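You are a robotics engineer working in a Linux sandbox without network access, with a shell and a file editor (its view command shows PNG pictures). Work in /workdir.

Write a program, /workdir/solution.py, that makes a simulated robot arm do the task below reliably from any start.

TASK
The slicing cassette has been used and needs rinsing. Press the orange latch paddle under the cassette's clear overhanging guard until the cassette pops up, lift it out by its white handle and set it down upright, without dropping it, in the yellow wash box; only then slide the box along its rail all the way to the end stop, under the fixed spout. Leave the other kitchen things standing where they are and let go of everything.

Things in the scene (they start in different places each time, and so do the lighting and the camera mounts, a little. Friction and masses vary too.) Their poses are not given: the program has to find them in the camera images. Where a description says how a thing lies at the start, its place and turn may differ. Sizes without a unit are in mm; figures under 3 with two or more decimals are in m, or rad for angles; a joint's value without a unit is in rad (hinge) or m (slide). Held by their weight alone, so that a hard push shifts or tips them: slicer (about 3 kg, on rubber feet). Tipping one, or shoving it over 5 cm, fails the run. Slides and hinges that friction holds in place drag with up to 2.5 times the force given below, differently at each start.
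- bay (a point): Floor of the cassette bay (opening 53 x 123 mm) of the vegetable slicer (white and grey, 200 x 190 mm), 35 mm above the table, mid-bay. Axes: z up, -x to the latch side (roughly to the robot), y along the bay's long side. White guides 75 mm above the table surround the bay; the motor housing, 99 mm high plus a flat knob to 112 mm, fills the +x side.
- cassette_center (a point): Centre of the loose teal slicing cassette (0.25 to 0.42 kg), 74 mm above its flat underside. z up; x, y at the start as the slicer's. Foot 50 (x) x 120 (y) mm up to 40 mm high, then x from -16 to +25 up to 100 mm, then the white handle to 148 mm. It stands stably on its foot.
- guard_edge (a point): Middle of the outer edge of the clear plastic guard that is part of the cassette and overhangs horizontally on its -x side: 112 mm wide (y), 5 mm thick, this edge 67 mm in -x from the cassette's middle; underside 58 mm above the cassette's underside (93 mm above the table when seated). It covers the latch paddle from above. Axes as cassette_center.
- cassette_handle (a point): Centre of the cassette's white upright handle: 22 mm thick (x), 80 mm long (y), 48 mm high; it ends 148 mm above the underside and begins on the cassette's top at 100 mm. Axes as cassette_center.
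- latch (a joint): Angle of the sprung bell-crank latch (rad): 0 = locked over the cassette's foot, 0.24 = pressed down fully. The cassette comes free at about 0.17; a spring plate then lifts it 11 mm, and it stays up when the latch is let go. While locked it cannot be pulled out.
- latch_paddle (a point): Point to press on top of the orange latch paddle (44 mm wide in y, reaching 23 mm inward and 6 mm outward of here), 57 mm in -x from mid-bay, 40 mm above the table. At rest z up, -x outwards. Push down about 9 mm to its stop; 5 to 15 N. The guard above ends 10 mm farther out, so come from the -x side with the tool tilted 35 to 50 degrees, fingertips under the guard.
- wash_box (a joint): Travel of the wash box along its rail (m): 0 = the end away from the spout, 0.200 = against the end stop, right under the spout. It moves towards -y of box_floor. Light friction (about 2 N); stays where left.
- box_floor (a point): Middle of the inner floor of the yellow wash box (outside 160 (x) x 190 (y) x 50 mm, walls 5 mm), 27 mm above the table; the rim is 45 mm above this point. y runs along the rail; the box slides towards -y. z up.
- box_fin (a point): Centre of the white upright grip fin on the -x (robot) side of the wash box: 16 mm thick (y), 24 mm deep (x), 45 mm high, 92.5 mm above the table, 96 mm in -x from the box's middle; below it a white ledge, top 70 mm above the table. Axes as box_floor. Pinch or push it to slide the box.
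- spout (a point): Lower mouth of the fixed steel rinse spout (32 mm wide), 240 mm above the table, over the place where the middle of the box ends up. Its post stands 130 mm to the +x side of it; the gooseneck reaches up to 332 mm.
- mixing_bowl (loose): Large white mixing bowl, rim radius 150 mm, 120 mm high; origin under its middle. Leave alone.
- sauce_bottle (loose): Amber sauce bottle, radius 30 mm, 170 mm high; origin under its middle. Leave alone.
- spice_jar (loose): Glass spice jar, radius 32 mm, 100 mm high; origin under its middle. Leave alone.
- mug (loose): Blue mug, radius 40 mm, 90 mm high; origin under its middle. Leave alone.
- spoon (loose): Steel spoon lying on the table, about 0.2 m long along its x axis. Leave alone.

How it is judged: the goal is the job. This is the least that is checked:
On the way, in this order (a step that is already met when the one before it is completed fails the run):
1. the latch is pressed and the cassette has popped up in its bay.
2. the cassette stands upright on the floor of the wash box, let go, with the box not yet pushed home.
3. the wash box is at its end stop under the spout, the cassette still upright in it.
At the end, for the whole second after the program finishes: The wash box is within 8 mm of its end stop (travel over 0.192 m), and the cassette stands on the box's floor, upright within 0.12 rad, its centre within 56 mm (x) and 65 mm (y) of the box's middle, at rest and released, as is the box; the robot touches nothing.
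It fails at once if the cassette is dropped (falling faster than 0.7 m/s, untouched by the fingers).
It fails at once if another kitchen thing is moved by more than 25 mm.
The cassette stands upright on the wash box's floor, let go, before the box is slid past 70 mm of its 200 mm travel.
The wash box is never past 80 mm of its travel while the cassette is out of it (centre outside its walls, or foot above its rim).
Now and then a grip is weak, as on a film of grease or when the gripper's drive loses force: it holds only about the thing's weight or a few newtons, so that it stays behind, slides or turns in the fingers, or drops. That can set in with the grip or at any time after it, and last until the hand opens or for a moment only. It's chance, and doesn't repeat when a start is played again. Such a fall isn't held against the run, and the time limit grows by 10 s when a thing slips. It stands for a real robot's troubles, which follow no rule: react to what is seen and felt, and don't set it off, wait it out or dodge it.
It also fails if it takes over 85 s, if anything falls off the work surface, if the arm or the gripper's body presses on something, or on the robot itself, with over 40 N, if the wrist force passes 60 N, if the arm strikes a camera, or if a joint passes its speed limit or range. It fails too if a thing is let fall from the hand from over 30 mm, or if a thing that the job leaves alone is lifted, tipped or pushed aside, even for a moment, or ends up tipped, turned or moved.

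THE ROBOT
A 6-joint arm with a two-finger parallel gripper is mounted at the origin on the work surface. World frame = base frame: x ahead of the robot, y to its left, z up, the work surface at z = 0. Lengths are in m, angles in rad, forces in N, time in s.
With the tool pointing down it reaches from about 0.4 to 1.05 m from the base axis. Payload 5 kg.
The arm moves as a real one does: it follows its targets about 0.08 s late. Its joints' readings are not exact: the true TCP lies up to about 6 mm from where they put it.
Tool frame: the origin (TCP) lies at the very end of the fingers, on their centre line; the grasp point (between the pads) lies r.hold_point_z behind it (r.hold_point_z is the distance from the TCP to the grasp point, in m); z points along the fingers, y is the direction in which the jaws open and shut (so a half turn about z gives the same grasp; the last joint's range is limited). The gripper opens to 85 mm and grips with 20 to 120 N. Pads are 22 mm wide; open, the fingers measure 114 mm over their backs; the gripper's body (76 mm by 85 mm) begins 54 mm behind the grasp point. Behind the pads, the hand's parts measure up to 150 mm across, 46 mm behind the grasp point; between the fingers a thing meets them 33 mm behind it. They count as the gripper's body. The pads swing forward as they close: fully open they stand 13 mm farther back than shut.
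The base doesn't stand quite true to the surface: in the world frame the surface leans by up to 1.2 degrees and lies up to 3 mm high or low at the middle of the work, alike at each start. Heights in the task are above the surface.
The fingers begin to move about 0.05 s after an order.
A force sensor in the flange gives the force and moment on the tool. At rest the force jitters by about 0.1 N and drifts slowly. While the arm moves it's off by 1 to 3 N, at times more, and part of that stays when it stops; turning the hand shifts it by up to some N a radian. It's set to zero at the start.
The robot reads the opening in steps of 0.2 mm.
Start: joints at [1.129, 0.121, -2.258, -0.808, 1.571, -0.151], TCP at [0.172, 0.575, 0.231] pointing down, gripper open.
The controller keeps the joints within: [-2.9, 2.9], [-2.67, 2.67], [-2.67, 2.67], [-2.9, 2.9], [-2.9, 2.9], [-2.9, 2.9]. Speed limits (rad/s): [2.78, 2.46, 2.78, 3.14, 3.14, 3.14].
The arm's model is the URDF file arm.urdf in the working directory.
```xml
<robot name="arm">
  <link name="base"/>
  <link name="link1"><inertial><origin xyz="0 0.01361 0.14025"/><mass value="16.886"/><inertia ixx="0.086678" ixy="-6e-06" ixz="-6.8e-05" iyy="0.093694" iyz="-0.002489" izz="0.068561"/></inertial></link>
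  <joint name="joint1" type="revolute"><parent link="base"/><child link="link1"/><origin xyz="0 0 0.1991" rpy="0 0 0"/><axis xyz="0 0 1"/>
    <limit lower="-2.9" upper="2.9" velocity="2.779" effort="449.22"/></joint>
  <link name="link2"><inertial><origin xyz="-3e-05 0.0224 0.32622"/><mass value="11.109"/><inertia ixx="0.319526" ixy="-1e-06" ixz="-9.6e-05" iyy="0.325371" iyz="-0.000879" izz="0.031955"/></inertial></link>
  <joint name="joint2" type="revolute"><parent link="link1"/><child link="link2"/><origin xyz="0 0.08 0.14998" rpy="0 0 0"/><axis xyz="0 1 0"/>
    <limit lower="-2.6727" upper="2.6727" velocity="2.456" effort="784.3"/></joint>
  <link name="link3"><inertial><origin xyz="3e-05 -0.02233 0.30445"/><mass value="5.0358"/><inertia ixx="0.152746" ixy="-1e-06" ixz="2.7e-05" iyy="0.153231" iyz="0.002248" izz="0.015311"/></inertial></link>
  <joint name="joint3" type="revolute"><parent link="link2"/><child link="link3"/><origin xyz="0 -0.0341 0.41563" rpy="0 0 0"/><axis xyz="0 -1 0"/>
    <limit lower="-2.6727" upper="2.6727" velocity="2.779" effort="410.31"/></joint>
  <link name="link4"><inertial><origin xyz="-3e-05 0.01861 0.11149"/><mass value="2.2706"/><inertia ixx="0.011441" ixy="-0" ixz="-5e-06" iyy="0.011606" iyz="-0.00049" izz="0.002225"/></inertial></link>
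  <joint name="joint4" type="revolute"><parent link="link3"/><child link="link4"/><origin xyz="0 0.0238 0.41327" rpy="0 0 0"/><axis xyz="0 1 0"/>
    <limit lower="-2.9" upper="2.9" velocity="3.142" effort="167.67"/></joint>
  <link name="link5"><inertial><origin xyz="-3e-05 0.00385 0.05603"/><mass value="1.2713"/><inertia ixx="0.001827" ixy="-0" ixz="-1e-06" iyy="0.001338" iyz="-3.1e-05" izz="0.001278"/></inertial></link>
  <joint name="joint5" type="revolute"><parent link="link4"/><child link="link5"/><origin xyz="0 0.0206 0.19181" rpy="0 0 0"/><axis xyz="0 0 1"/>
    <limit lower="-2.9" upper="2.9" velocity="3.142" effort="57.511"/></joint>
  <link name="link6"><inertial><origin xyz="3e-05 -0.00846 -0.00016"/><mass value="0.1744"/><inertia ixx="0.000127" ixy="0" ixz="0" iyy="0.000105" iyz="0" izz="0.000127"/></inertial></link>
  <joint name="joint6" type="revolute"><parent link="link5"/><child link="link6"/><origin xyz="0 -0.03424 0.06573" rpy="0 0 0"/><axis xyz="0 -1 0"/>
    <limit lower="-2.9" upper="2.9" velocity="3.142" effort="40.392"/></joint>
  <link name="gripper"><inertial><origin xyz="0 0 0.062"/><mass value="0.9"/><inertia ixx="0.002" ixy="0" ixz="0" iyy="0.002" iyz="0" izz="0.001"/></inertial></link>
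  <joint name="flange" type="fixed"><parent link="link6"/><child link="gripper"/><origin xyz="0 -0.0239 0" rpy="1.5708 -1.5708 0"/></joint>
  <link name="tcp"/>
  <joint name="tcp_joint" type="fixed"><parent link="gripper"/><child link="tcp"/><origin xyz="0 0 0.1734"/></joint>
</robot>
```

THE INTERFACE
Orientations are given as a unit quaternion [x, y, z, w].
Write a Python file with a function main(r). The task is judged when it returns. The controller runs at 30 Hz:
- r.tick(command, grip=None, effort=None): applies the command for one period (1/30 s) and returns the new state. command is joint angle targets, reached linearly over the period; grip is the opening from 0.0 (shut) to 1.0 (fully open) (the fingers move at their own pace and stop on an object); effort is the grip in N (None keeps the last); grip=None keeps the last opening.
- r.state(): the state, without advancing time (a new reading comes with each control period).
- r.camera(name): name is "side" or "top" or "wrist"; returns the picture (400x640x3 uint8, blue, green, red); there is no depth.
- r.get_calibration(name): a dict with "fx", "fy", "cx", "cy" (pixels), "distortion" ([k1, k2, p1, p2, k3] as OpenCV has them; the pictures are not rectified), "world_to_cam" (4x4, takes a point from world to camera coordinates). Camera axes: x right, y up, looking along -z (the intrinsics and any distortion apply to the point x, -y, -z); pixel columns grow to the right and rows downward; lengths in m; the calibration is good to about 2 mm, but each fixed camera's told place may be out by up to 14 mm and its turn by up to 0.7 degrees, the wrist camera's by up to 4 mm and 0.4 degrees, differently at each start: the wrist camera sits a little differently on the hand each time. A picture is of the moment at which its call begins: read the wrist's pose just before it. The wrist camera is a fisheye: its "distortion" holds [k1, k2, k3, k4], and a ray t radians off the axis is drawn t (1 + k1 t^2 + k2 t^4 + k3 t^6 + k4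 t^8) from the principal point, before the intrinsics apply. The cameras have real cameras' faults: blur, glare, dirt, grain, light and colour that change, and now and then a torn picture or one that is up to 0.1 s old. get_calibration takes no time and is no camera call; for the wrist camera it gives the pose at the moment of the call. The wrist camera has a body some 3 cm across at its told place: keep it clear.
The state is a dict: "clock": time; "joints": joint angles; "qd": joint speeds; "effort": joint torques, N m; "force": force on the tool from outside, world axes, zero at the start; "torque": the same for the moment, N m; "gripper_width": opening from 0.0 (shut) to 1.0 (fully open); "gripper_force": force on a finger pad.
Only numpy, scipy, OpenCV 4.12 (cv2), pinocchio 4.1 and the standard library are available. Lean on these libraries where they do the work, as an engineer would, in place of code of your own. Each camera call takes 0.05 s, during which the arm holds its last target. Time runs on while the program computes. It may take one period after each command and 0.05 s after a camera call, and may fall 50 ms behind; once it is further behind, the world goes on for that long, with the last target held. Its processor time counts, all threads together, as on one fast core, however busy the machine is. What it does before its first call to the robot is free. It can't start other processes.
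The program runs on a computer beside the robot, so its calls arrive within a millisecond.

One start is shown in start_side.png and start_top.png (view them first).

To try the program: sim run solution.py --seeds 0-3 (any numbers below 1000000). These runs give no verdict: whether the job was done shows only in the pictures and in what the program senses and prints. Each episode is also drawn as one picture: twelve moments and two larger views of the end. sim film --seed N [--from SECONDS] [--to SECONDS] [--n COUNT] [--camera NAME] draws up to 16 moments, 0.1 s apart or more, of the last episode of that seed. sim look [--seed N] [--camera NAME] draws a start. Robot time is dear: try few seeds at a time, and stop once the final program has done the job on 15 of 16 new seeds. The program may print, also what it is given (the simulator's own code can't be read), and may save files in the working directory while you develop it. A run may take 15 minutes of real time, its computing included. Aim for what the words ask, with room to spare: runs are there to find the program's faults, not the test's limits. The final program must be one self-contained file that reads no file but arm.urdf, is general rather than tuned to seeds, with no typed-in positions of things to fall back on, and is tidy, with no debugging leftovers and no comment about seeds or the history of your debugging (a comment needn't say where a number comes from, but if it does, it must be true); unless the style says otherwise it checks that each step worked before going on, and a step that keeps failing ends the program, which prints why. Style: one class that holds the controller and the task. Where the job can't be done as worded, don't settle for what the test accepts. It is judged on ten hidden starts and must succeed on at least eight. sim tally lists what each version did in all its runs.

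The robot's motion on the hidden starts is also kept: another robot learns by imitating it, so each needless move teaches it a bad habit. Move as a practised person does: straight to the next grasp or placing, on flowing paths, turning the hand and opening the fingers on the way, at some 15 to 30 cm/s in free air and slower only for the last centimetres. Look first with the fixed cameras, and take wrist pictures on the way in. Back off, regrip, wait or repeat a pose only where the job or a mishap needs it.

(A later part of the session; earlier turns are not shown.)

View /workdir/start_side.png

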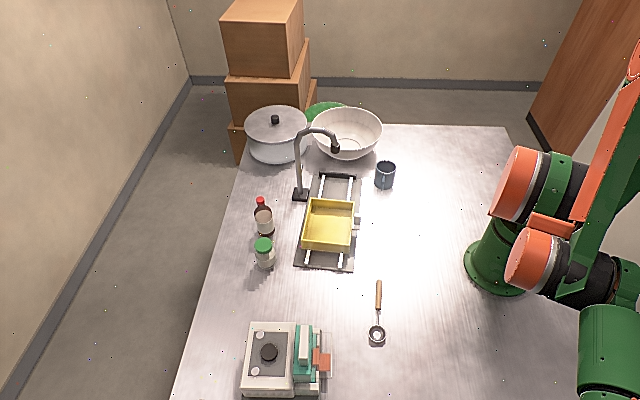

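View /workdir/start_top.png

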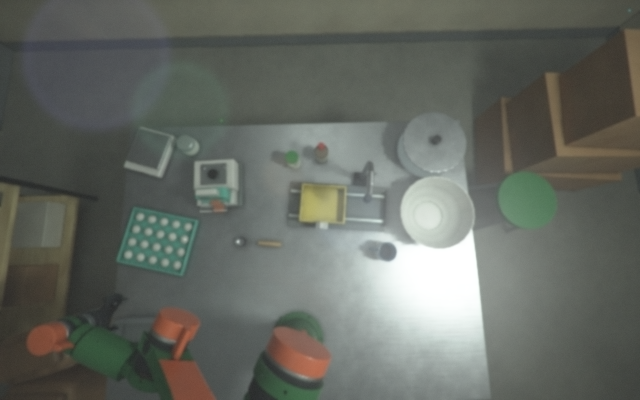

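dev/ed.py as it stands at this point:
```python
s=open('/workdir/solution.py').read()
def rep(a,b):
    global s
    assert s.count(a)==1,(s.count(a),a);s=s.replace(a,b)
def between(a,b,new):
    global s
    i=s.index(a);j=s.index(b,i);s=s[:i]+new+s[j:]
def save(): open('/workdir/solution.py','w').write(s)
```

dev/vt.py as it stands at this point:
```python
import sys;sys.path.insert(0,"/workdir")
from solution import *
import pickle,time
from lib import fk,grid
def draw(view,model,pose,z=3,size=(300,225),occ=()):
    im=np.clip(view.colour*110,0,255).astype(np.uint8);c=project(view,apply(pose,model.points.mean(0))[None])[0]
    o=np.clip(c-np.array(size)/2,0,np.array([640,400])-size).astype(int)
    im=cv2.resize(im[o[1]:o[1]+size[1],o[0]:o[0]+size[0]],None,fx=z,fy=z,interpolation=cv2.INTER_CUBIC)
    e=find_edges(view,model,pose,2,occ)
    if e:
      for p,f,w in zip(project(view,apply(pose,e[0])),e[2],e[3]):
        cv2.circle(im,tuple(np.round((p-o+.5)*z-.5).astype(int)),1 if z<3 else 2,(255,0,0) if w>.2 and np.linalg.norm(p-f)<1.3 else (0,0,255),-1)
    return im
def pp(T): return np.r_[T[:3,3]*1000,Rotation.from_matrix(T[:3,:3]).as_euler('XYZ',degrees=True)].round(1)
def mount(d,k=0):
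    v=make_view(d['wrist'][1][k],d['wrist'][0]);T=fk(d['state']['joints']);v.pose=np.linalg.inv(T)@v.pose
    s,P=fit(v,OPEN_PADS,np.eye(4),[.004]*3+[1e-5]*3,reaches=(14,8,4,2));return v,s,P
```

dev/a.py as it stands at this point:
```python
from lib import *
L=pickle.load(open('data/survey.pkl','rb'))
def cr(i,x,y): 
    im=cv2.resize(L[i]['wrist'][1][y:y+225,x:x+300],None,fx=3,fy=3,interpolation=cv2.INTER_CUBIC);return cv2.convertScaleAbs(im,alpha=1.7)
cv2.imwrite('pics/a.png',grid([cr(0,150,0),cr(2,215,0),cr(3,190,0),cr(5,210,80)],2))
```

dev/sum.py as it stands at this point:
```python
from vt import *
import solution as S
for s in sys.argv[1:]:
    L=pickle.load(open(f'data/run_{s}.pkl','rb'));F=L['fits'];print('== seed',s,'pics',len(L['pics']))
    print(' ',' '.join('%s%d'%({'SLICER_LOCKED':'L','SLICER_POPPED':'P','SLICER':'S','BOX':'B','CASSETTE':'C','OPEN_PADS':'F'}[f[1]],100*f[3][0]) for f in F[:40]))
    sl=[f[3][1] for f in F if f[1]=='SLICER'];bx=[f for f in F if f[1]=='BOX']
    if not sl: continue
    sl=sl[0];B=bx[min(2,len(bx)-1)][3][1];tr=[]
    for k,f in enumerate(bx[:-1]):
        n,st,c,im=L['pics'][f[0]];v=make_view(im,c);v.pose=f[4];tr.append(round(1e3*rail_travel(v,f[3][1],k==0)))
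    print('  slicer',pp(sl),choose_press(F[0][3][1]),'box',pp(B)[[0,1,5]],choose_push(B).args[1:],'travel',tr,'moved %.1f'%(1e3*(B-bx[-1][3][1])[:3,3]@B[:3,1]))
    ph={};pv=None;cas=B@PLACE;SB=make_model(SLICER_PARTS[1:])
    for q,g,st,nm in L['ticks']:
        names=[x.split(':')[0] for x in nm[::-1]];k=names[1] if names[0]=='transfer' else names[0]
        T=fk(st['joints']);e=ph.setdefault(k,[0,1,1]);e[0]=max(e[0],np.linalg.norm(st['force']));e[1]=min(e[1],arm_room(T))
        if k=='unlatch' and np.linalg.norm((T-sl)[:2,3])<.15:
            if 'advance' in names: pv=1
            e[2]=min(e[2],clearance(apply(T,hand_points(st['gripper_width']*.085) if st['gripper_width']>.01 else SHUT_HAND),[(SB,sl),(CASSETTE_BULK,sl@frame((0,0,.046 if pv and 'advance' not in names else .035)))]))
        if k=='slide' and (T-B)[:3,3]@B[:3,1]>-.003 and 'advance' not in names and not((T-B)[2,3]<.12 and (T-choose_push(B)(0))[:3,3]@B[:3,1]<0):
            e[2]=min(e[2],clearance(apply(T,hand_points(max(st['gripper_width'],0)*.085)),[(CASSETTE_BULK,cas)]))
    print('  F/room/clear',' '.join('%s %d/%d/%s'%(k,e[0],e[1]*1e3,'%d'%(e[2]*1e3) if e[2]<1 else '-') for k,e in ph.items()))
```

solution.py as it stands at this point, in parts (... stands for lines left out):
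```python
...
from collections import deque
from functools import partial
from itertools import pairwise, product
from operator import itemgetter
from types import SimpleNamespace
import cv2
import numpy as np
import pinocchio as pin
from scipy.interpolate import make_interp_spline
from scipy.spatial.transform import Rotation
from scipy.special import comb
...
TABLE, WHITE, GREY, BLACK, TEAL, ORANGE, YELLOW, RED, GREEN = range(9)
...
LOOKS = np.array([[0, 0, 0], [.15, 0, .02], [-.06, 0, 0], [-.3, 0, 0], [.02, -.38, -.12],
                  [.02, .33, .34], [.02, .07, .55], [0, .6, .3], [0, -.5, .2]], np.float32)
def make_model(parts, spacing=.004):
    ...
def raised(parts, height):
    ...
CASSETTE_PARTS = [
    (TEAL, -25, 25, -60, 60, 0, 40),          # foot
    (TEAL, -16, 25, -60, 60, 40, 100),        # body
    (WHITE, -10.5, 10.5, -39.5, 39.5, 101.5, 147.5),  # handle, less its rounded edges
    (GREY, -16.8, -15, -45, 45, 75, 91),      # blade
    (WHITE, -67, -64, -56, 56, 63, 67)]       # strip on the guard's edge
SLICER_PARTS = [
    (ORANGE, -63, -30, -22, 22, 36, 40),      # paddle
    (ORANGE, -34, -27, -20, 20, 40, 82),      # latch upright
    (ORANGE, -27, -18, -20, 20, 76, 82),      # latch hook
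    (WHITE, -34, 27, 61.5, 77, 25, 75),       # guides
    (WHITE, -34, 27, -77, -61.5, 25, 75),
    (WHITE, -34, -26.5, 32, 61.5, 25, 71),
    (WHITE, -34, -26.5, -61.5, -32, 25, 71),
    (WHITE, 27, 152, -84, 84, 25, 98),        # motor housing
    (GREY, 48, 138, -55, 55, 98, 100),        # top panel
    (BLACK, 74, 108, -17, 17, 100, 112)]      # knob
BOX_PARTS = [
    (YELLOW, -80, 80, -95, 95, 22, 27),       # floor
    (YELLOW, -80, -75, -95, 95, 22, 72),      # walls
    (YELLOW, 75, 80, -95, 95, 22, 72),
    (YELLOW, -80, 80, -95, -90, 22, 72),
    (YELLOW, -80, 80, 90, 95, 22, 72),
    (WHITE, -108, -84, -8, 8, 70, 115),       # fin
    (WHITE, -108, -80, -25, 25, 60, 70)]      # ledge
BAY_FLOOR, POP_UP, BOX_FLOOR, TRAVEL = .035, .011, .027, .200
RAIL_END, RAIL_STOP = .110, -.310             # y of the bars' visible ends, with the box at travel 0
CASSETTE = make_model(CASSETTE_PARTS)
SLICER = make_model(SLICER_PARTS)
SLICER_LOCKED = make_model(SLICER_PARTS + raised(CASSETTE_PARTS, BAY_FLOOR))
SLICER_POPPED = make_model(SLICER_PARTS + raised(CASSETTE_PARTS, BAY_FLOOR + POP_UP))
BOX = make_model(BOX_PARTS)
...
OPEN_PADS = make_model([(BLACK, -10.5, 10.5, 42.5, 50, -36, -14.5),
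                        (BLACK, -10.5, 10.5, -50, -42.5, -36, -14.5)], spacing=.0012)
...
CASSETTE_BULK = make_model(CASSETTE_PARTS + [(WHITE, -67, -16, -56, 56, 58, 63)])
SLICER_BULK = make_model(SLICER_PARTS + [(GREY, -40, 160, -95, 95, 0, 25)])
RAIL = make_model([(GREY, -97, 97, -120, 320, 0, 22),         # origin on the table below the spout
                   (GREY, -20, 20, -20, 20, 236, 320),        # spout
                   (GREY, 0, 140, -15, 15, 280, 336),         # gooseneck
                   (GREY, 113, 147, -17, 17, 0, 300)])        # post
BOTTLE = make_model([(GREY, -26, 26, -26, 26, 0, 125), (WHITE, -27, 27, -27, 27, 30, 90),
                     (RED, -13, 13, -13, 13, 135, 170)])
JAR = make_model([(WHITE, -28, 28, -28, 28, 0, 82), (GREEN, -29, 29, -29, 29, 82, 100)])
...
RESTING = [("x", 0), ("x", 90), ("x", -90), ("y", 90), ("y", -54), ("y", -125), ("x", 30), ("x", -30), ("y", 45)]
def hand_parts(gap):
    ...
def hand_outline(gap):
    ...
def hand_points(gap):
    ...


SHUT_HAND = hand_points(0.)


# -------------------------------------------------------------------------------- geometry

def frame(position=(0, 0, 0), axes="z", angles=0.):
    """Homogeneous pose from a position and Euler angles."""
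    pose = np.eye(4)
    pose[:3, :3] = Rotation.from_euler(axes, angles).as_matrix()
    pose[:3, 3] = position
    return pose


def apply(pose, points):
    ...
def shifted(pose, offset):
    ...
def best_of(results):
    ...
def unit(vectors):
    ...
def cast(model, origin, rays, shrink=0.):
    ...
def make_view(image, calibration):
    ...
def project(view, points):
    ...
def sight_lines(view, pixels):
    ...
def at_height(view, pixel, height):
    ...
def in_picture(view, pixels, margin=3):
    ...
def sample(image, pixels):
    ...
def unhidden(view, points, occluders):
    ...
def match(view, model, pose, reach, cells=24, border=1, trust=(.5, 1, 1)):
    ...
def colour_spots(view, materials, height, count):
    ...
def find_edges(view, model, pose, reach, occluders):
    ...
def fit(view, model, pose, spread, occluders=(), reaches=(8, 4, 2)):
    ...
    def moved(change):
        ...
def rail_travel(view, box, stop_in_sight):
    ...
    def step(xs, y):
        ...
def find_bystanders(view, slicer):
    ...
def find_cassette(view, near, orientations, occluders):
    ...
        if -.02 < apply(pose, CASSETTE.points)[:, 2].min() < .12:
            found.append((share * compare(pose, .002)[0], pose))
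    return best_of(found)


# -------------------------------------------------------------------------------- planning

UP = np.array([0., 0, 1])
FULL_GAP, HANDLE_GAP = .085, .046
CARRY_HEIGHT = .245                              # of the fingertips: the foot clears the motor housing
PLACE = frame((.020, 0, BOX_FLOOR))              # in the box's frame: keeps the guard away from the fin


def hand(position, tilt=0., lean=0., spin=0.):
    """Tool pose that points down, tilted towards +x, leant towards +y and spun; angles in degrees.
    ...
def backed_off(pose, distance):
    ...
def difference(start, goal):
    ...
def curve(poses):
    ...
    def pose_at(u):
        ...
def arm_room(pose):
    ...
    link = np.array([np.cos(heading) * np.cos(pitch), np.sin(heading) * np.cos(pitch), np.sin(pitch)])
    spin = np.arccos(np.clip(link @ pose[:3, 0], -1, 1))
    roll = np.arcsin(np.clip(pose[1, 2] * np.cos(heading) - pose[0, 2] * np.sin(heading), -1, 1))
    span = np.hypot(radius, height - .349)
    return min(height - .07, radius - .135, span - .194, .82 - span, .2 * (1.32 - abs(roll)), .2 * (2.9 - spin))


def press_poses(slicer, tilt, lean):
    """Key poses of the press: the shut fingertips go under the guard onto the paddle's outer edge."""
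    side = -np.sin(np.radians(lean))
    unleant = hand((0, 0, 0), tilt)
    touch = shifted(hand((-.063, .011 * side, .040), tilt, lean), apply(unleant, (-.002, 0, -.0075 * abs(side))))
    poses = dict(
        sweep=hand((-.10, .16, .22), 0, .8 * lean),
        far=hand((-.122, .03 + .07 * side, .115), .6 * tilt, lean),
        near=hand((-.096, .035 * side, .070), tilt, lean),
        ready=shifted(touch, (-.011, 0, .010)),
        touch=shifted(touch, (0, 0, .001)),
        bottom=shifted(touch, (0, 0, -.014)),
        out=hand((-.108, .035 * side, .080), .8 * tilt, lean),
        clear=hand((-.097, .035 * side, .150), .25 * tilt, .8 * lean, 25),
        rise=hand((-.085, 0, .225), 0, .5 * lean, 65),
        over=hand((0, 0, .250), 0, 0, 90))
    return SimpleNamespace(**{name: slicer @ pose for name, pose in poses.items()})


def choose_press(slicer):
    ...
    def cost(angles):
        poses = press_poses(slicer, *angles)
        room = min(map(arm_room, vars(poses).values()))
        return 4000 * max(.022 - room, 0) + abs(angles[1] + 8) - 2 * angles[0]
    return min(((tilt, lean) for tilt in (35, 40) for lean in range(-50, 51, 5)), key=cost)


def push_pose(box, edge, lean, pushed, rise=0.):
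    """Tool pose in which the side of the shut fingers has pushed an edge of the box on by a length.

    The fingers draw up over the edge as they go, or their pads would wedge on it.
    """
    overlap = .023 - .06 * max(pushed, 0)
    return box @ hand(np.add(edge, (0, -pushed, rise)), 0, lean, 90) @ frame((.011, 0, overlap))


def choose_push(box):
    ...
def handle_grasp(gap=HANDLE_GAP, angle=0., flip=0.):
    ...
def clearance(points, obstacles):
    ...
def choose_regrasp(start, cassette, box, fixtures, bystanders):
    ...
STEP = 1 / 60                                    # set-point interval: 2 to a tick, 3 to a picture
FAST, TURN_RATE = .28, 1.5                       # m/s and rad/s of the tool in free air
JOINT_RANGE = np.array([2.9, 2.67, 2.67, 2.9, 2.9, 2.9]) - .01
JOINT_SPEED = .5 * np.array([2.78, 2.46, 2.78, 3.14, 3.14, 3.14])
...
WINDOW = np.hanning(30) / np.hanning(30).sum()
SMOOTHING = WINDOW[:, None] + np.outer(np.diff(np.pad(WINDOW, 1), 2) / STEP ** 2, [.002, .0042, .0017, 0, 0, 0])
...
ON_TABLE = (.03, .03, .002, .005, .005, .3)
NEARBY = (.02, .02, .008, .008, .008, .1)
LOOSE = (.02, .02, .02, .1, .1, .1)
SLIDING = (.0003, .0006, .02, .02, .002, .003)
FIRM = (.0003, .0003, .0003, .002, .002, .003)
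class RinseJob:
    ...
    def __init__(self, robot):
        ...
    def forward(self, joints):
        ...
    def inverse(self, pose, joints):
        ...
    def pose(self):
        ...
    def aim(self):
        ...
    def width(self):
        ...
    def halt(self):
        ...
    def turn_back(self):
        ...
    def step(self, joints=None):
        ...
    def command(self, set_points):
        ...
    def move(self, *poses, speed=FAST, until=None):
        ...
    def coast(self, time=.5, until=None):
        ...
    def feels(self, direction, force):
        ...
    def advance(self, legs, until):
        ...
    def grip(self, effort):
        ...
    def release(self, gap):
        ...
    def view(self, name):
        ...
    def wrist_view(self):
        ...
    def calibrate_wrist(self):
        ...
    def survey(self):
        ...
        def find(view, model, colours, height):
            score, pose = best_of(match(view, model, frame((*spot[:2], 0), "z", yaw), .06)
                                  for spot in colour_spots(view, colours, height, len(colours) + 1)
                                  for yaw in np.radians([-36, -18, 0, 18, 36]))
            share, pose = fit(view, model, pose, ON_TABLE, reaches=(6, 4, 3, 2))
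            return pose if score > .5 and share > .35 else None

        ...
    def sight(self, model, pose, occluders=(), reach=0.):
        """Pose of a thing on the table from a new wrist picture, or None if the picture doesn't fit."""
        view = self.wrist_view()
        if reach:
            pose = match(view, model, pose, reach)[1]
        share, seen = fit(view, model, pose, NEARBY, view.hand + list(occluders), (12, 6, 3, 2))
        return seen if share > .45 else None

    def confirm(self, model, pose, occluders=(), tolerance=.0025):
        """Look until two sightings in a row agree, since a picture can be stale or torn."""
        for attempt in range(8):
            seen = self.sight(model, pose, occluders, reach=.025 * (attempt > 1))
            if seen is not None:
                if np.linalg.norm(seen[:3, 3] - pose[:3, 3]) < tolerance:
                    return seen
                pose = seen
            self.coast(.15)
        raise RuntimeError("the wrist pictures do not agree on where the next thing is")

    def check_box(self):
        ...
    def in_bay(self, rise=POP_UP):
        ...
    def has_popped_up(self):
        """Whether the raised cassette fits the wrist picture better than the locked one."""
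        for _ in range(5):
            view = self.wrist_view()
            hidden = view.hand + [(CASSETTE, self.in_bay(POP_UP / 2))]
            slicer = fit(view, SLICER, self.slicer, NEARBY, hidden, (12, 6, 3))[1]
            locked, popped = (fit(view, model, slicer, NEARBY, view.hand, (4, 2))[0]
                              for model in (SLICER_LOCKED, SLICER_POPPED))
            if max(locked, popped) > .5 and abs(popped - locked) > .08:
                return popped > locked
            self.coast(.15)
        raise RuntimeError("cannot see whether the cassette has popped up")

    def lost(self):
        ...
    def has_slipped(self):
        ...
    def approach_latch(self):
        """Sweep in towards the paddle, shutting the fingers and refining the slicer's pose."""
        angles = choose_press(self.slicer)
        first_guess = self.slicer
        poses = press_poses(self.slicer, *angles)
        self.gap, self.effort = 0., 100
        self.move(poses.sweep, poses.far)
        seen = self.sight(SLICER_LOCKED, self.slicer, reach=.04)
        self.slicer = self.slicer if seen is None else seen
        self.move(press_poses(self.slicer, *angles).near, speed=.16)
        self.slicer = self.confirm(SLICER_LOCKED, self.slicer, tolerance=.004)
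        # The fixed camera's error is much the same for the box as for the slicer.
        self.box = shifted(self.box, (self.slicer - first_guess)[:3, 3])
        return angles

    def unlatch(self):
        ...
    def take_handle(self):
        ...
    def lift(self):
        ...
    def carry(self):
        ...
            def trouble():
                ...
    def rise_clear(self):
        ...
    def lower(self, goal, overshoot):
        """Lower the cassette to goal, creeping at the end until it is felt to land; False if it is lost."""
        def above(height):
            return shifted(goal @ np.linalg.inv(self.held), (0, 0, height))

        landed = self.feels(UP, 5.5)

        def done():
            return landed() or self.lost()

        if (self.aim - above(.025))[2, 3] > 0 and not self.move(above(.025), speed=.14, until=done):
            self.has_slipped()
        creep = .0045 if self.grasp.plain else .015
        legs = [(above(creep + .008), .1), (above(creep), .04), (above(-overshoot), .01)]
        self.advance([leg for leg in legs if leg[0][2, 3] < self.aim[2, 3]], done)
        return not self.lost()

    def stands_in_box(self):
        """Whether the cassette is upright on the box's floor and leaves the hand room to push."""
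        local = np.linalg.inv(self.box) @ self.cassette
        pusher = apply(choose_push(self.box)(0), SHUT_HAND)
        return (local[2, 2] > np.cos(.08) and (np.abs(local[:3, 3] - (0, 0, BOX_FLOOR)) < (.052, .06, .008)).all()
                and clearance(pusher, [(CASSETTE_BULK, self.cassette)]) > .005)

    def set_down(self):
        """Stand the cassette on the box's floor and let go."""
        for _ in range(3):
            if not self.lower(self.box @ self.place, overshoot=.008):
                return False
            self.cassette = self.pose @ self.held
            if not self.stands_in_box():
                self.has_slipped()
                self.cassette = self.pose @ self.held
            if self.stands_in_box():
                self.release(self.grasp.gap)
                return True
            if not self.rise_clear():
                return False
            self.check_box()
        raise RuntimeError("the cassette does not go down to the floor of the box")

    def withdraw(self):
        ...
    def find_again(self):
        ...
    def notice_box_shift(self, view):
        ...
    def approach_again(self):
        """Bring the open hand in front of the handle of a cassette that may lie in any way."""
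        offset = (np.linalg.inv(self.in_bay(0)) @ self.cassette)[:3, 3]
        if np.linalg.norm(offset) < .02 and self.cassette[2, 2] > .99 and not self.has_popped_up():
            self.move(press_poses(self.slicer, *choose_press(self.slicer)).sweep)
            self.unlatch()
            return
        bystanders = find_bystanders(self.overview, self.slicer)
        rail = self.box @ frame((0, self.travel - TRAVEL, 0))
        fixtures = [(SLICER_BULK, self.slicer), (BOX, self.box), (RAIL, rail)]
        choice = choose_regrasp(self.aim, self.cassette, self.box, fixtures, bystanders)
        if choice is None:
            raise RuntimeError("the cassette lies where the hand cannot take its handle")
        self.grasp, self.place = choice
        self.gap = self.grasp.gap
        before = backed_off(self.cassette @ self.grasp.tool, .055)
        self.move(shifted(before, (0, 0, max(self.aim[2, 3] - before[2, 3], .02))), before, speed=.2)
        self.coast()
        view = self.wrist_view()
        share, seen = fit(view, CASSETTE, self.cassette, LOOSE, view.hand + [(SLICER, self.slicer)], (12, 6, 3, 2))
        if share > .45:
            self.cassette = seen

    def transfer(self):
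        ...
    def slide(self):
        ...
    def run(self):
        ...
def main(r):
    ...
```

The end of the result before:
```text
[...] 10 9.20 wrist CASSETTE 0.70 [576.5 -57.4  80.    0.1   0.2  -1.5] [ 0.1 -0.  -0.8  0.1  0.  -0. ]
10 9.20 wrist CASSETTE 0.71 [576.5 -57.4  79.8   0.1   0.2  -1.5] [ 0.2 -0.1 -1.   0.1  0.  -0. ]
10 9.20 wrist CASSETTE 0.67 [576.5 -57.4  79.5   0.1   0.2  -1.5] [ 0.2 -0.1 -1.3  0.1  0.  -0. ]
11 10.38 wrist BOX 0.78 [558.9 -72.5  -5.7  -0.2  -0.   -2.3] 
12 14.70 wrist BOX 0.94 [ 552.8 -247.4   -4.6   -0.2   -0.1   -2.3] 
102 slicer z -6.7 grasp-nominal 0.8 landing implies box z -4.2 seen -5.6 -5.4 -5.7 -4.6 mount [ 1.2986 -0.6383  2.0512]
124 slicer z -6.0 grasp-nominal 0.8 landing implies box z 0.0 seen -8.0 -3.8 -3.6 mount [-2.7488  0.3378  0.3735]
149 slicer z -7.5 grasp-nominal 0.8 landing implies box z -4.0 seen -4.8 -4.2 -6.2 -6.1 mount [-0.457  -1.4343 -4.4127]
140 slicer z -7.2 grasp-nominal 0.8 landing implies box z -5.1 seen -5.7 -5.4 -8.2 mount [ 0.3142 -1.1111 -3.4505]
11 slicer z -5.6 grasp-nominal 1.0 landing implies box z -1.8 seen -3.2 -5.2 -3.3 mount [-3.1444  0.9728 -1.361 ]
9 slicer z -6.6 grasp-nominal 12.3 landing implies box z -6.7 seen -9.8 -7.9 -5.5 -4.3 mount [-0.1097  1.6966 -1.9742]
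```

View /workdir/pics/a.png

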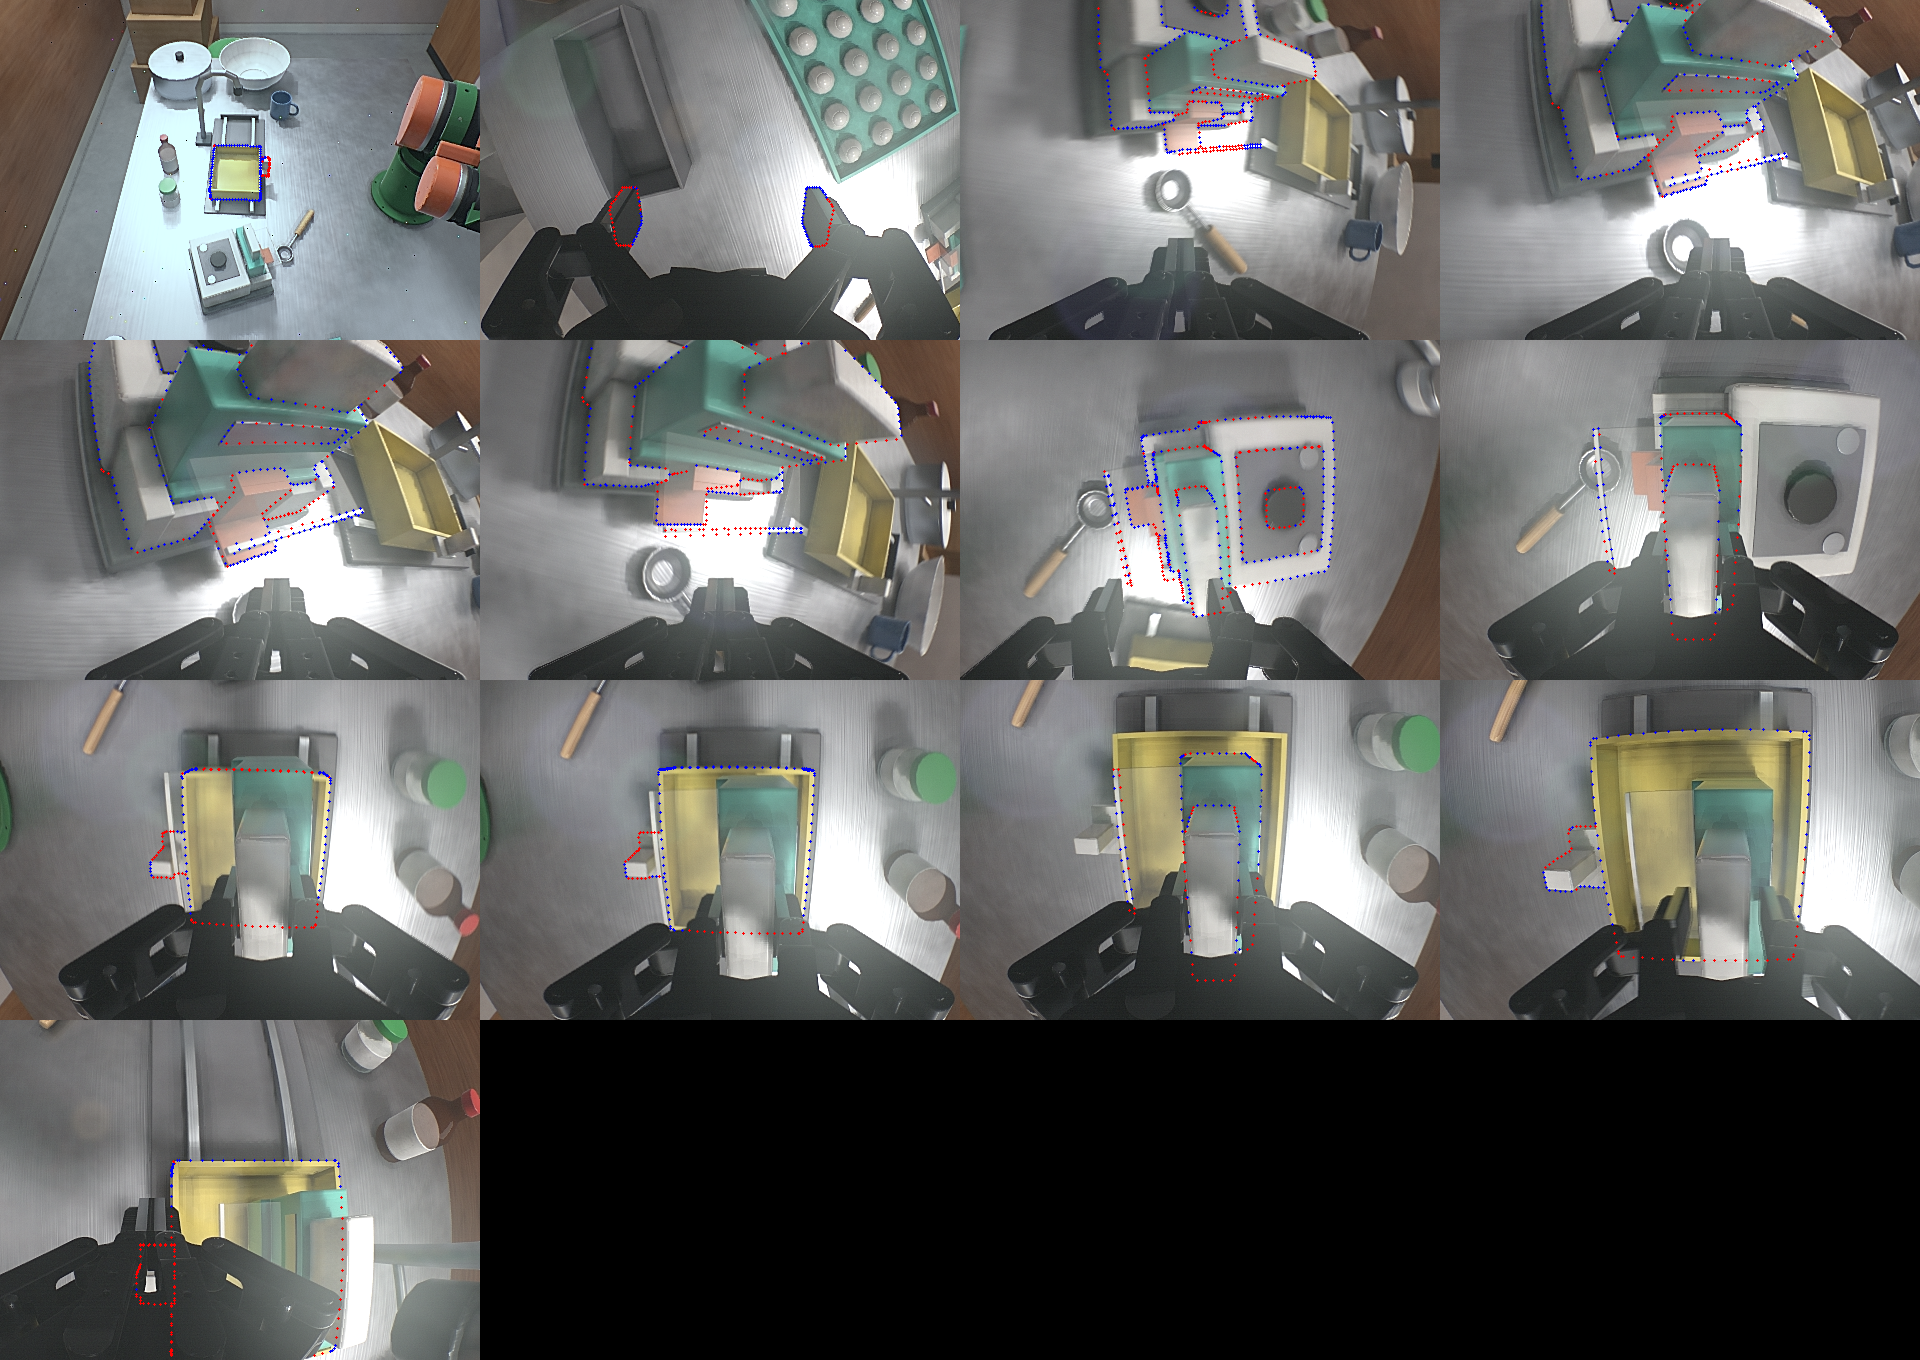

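```bash
cd /workdir/dev; python3 - <<'E'
from ed import *
between("def press_poses","def push_pose",'''def press_poses(slicer, tilt, lean, tuck):
    """Key poses of the press: the shut fingertips go under the guard onto the paddle's outer edge.

    tuck holds the tilt back on the way in and out, which keeps the elbow from folding up.
    """
    side = -np.sin(np.radians(lean))
    tip_offset = apply(hand((0, 0, 0), tilt), (-.002, 0, -.0075 * abs(side)))
    touch = shifted(hand((-.063, .011 * side, .040), tilt, lean), tip_offset)
    poses = dict(
        sweep=hand((-.10 + .001 * tuck, .16, .22), -1.3 * tuck, .8 * lean),
        far=hand((-.122, .03 + .07 * side, .115), .6 * tilt - tuck, lean),
        near=hand((-.096, .035 * side, .070), tilt - .3 * tuck, lean),
        ready=shifted(touch, (-.013, 0, .010)),
        touch=shifted(touch, (0, 0, .001)),
        bottom=shifted(touch, (0, 0, -.014)),
        out=hand((-.108, .035 * side, .080), .8 * tilt - .5 * tuck, lean),
        clear=hand((-.100, .035 * side, .150), .25 * tilt - .4 * tuck, .8 * lean, 25),
        rise=hand((-.085, 0, .225), -.3 * tuck, .5 * lean, 65),
        over=hand((0, 0, .250), 0, 0, 90))
    return SimpleNamespace(**{name: slicer @ pose for name, pose in poses.items()})


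def choose_press(slicer, start, leans=range(-50, 51, 5)):
    """Tilt, sideways lean and tuck of the hand. Tilting without a lean would put joint 4 on the table."""
    def press_cost(angles):
        poses = press_poses(slicer, *angles, 0)
        room = min(map(arm_room, (poses.near, poses.ready, poses.bottom)))
        return 4000 * max(.02 - room, 0) + abs(angles[1] + 8) - 2 * angles[0]

    def way_cost(tuck):
        poses = press_poses(slicer, *angles, tuck)
        ways = (curve([start, poses.sweep, poses.far]), curve([poses.ready, poses.out, poses.clear]),
                curve([poses.clear, poses.rise, poses.over]))
        return 4000 * max(.025 - min(arm_room(way(u)) for way in ways for u in (.2, .5, .7, .85, 1)), 0) + tuck

    angles = min(product((35, 40), leans), key=press_cost)
    return *angles, min(range(0, 21, 5), key=way_cost)


''')
rep("        angles = choose_press(self.slicer)\n        first_guess = self.slicer\n","        start, first_guess = self.aim, self.slicer\n        angles = choose_press(self.slicer, start)\n")
rep("""        self.slicer = self.slicer if seen is None else seen
""","""        if seen is not None:
            self.slicer = seen
            angles = choose_press(seen, start, np.clip(angles[1] + np.array([-5, 0, 5]), -50, 50))
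""")
rep("choose_press(self.slicer)).sweep","choose_press(self.slicer, self.aim)).sweep")
rep("""            if not self.lower(self.box @ self.place, overshoot=.008):""","""            # Expect the floor no lower than the table under the slicer suggests.
            sunk = max((self.slicer - self.box)[:3, 3] @ self.slicer[:3, 2], 0)
            if not self.lower(shifted(self.box @ self.place, sunk * UP), overshoot=.007 + sunk):""")
rep("creep = .0045 if","creep = .0055 if")
rep("(.052, .06, .008)","(.052, .06, .012)")
rep("return seen if share > .45 else None","return seen if share > .4 else None")
rep("max(locked, popped) > .5 and","max(locked, popped) > .42 and")
rep("score > .5 and share > .35","score > .5 and share > .3")
save()
E
cd ..; sed -i 's/choose_press(F\[0\]\[3\]\[1\])/choose_press(F[0][3][1],F[2][5])/' dev/sum.py
cat > dev/t10.py <<'E'
from vt import *
import solution as S
from multiprocessing import Pool
class R:
    def __init__(s): s.q=np.array([1.129,.121,-2.258,-.808,1.571,-.151]);s.w=1;s.log=[]
    def state(s): return dict(joints=s.q,force=np.zeros(3),gripper_width=s.w)
class J(RinseJob):
    popped=False
    def command(s,sp):
        r=s.robot;r.q=WINDOW@np.array(sp);r.w+=np.clip(s.gap/.085-r.w,-.06,.06);r.log.append((r.q,r.w,s.popped));s.state=r.state()
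    def sight(s,*a,**k): return s.true
    def has_popped_up(s): return True
    def advance(s,legs,u): super().advance(legs,u);s.popped=True
SB=make_model(SLICER_PARTS[1:]+[(GREY,-40,160,-95,95,0,25)]);H=hand_points(.046)
def one(k):
    g=np.random.default_rng(k);x=g.uniform(.49,.57 if k%2 else .69);y=g.uniform(.15,.24 if k%2 else .35);yaw=g.uniform(-3,28)
    r=R();j=J(r);j.true=frame((x,y,-.006),'z',np.radians(yaw));j.slicer=frame((x+g.normal()*.012,y+g.normal()*.012,0),'z',np.radians(yaw+g.normal()));j.box=np.eye(4);a=choose_press(j.slicer,j.aim)
    try:j.unlatch()
    except RuntimeError as e:return (-99,0,round(x,3),round(y,3),round(yaw),a)
    Ts=[fk(l[0]) for l in r.log];rm=[arm_room(T) for T in Ts]
    c=min(clearance(apply(T,H if l[1]>.1 else SHUT_HAND),[(SB,j.true),(CASSETTE_BULK,j.true@frame((0,0,.046 if l[2] else .035)))]) for T,l in list(zip(Ts,r.log))[20::2])
    return (round(1e3*min(rm)),round(c*1e3),round(x,3),round(y,3),round(yaw),a,round(np.argmin(rm)/len(rm),2),round(len(rm)/30,1))
if __name__=='__main__':
    o=Pool(4).map(one,range(240))
    for x in sorted(o)[:16]:print(*x)
    print();[print(*x) for x in sorted([x for x in o if x[0]>-99],key=lambda x:x[1])[:5]]
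E
OMP_NUM_THREADS=1 python3 dev/t10.py
```

```text
-99 0 0.491 0.172 19 (35, -50, 20)
-99 0 0.493 0.158 21 (35, 50, 20)
-99 0 0.494 0.171 17 (35, -50, 20)
-99 0 0.494 0.192 11 (40, -50, 20)
-99 0 0.494 0.197 9 (35, -20, 20)
-99 0 0.497 0.171 22 (35, -50, 20)
-99 0 0.498 0.202 0 (35, -20, 20)
-99 0 0.498 0.218 14 (35, -30, 20)
-99 0 0.499 0.208 15 (35, -40, 20)
-99 0 0.5 0.195 16 (40, -50, 20)
-99 0 0.505 0.221 8 (35, -20, 20)
-99 0 0.507 0.164 18 (35, -50, 20)
-99 0 0.515 0.154 17 (35, 50, 20)
-99 0 0.515 0.164 1 (35, -20, 20)
-99 0 0.526 0.184 4 (35, -15, 20)
-99 0 0.53 0.156 -1 (35, -15, 20)

27 10 0.617 0.204 -2 (35, -15, 0) 0.65 6.1
25 10 0.531 0.236 1 (35, -10, 20) 0.63 6.3
-23 10 0.542 0.21 22 (35, -50, 20) 0.65 6.5
20 10 0.679 0.252 27 (35, 10, 0) 0.68 6.1
22 10 0.554 0.223 13 (35, -35, 0) 0.63 6.0
```

```bash
cd /workdir/dev; python3 - <<'E'
from ed import *
between("def choose_press","def push_pose",'''def choose_press(slicer, start, leans=range(-50, 51, 5)):
    """Plainest tilt, sideways lean and tuck of the hand that leave the arm room on the whole way.

    Tilting without a lean would put joint 4 on the table.
    """
    def oddness(angles):
        tilt, lean, tuck = angles
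        return abs(lean + 8) - 2 * tilt + tuck

    def stations(poses):
        yield from (poses.bottom, poses.near, poses.far, poses.clear)
        for way in ([start, poses.sweep, poses.far], [poses.ready, poses.out, poses.clear],
                    [poses.clear, poses.rise, poses.over]):
            yield from map(curve(way), (.2, .45, .65, .85))

    best, least = None, np.inf
    for angles in sorted(product((35, 40), leans, (0, 10, 20)), key=oddness):
        cost = oddness(angles)
        if cost >= least:
            break
        for pose in stations(press_poses(slicer, *angles)):
            cost = max(cost, oddness(angles) + 4000 * (.022 - arm_room(pose)))
            if cost >= least:
                break
        else:
            best, least = angles, cost
    return best


''')
rep("np.array([-5, 0, 5])","np.arange(-10, 11, 5)")
rep('''    pose[:3, :3] = Rotation.from_euler(axes, angles).as_matrix()
''','''    for axis, angle in zip(axes, np.atleast_1d(angles)):
        pose[:3, :3] = pose[:3, :3] @ pin.exp3(angle * AXES[axis.lower()])
''')
rep('''def frame(''','''AXES = dict(zip("xyz", np.eye(3)))
UP = AXES["z"]


def frame(''')
rep("UP = np.array([0., 0, 1])\n","")
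rep("from a position and Euler angles.","from a position and successive turns about its own axes.")
rep(".25 * tilt - .4 * tuck, .8 * lean, 25",".25 * tilt - .6 * tuck, (.8 + .01 * tuck) * lean, 25")
save()
E
cd ..; sed -i 's/except RuntimeError as e:return (-99,0,/except RuntimeError as e:return (-99,len(r.log),/' dev/t10.py; OMP_NUM_THREADS=1 python3 dev/t10.py; python3 - <<'E'
import sys;sys.path.insert(0,'dev')
from vt import *
for p in((.5,.18,.3),(.55,.16,.29),(.62,.25,.37)):
    t=time.process_time();a=choose_press(frame((*p[:2],0),'z',p[2]),hand((.172,.575,.231),0,0,73));t1=time.process_time();choose_press(frame((*p[:2],0),'z',p[2]),hand((.172,.575,.231),0,0,73),np.clip(a[1]+np.arange(-10,11,5),-50,50));print(a,t1-t,time.process_time()-t1)
E
```

```text
-99 48 0.491 0.172 19 (35, -50, 20)
-99 58 0.497 0.171 22 (35, 50, 20)
-99 60 0.493 0.158 21 (35, 50, 20)
-99 61 0.515 0.154 17 (35, 50, 20)
-99 134 0.51 0.197 21 (35, -50, 10)
-99 136 0.507 0.164 18 (35, -50, 10)
-99 138 0.494 0.171 17 (35, -50, 20)
-23 10 0.542 0.21 22 (35, -50, 0) 0.63 6.2
-12 10 0.527 0.202 21 (35, -50, 0) 0.63 6.3
-8 10 0.555 0.152 15 (35, -50, 0) 0.64 6.4
0 10 0.54 0.231 21 (35, -50, 0) 0.63 6.1
3 10 0.513 0.232 22 (35, -50, 10) 0.63 6.3
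4 10 0.492 0.253 25 (35, -50, 0) 0.62 6.1
5 10 0.536 0.219 20 (35, -50, 0) 0.62 6.1
6 10 0.533 0.226 20 (35, -50, 0) 0.63 6.1
8 10 0.684 0.306 15 (35, -30, 0) 0.66 6.0

27 10 0.617 0.204 -2 (35, -15, 0) 0.65 6.1
-23 10 0.542 0.21 22 (35, -50, 0) 0.63 6.2
29 10 0.679 0.252 27 (35, 15, 0) 0.68 6.1
22 10 0.554 0.223 13 (35, -35, 0) 0.63 6.0
23 10 0.598 0.219 8 (35, -35, 0) 0.64 6.0
(35, -50, 20) 0.03681827400000004 0.01568080599999999
(35, 50, 20) 0.03184328199999986 0.012402084000000091
(35, 25, 0) 0.019014647000000107 0.005323331999999903
```

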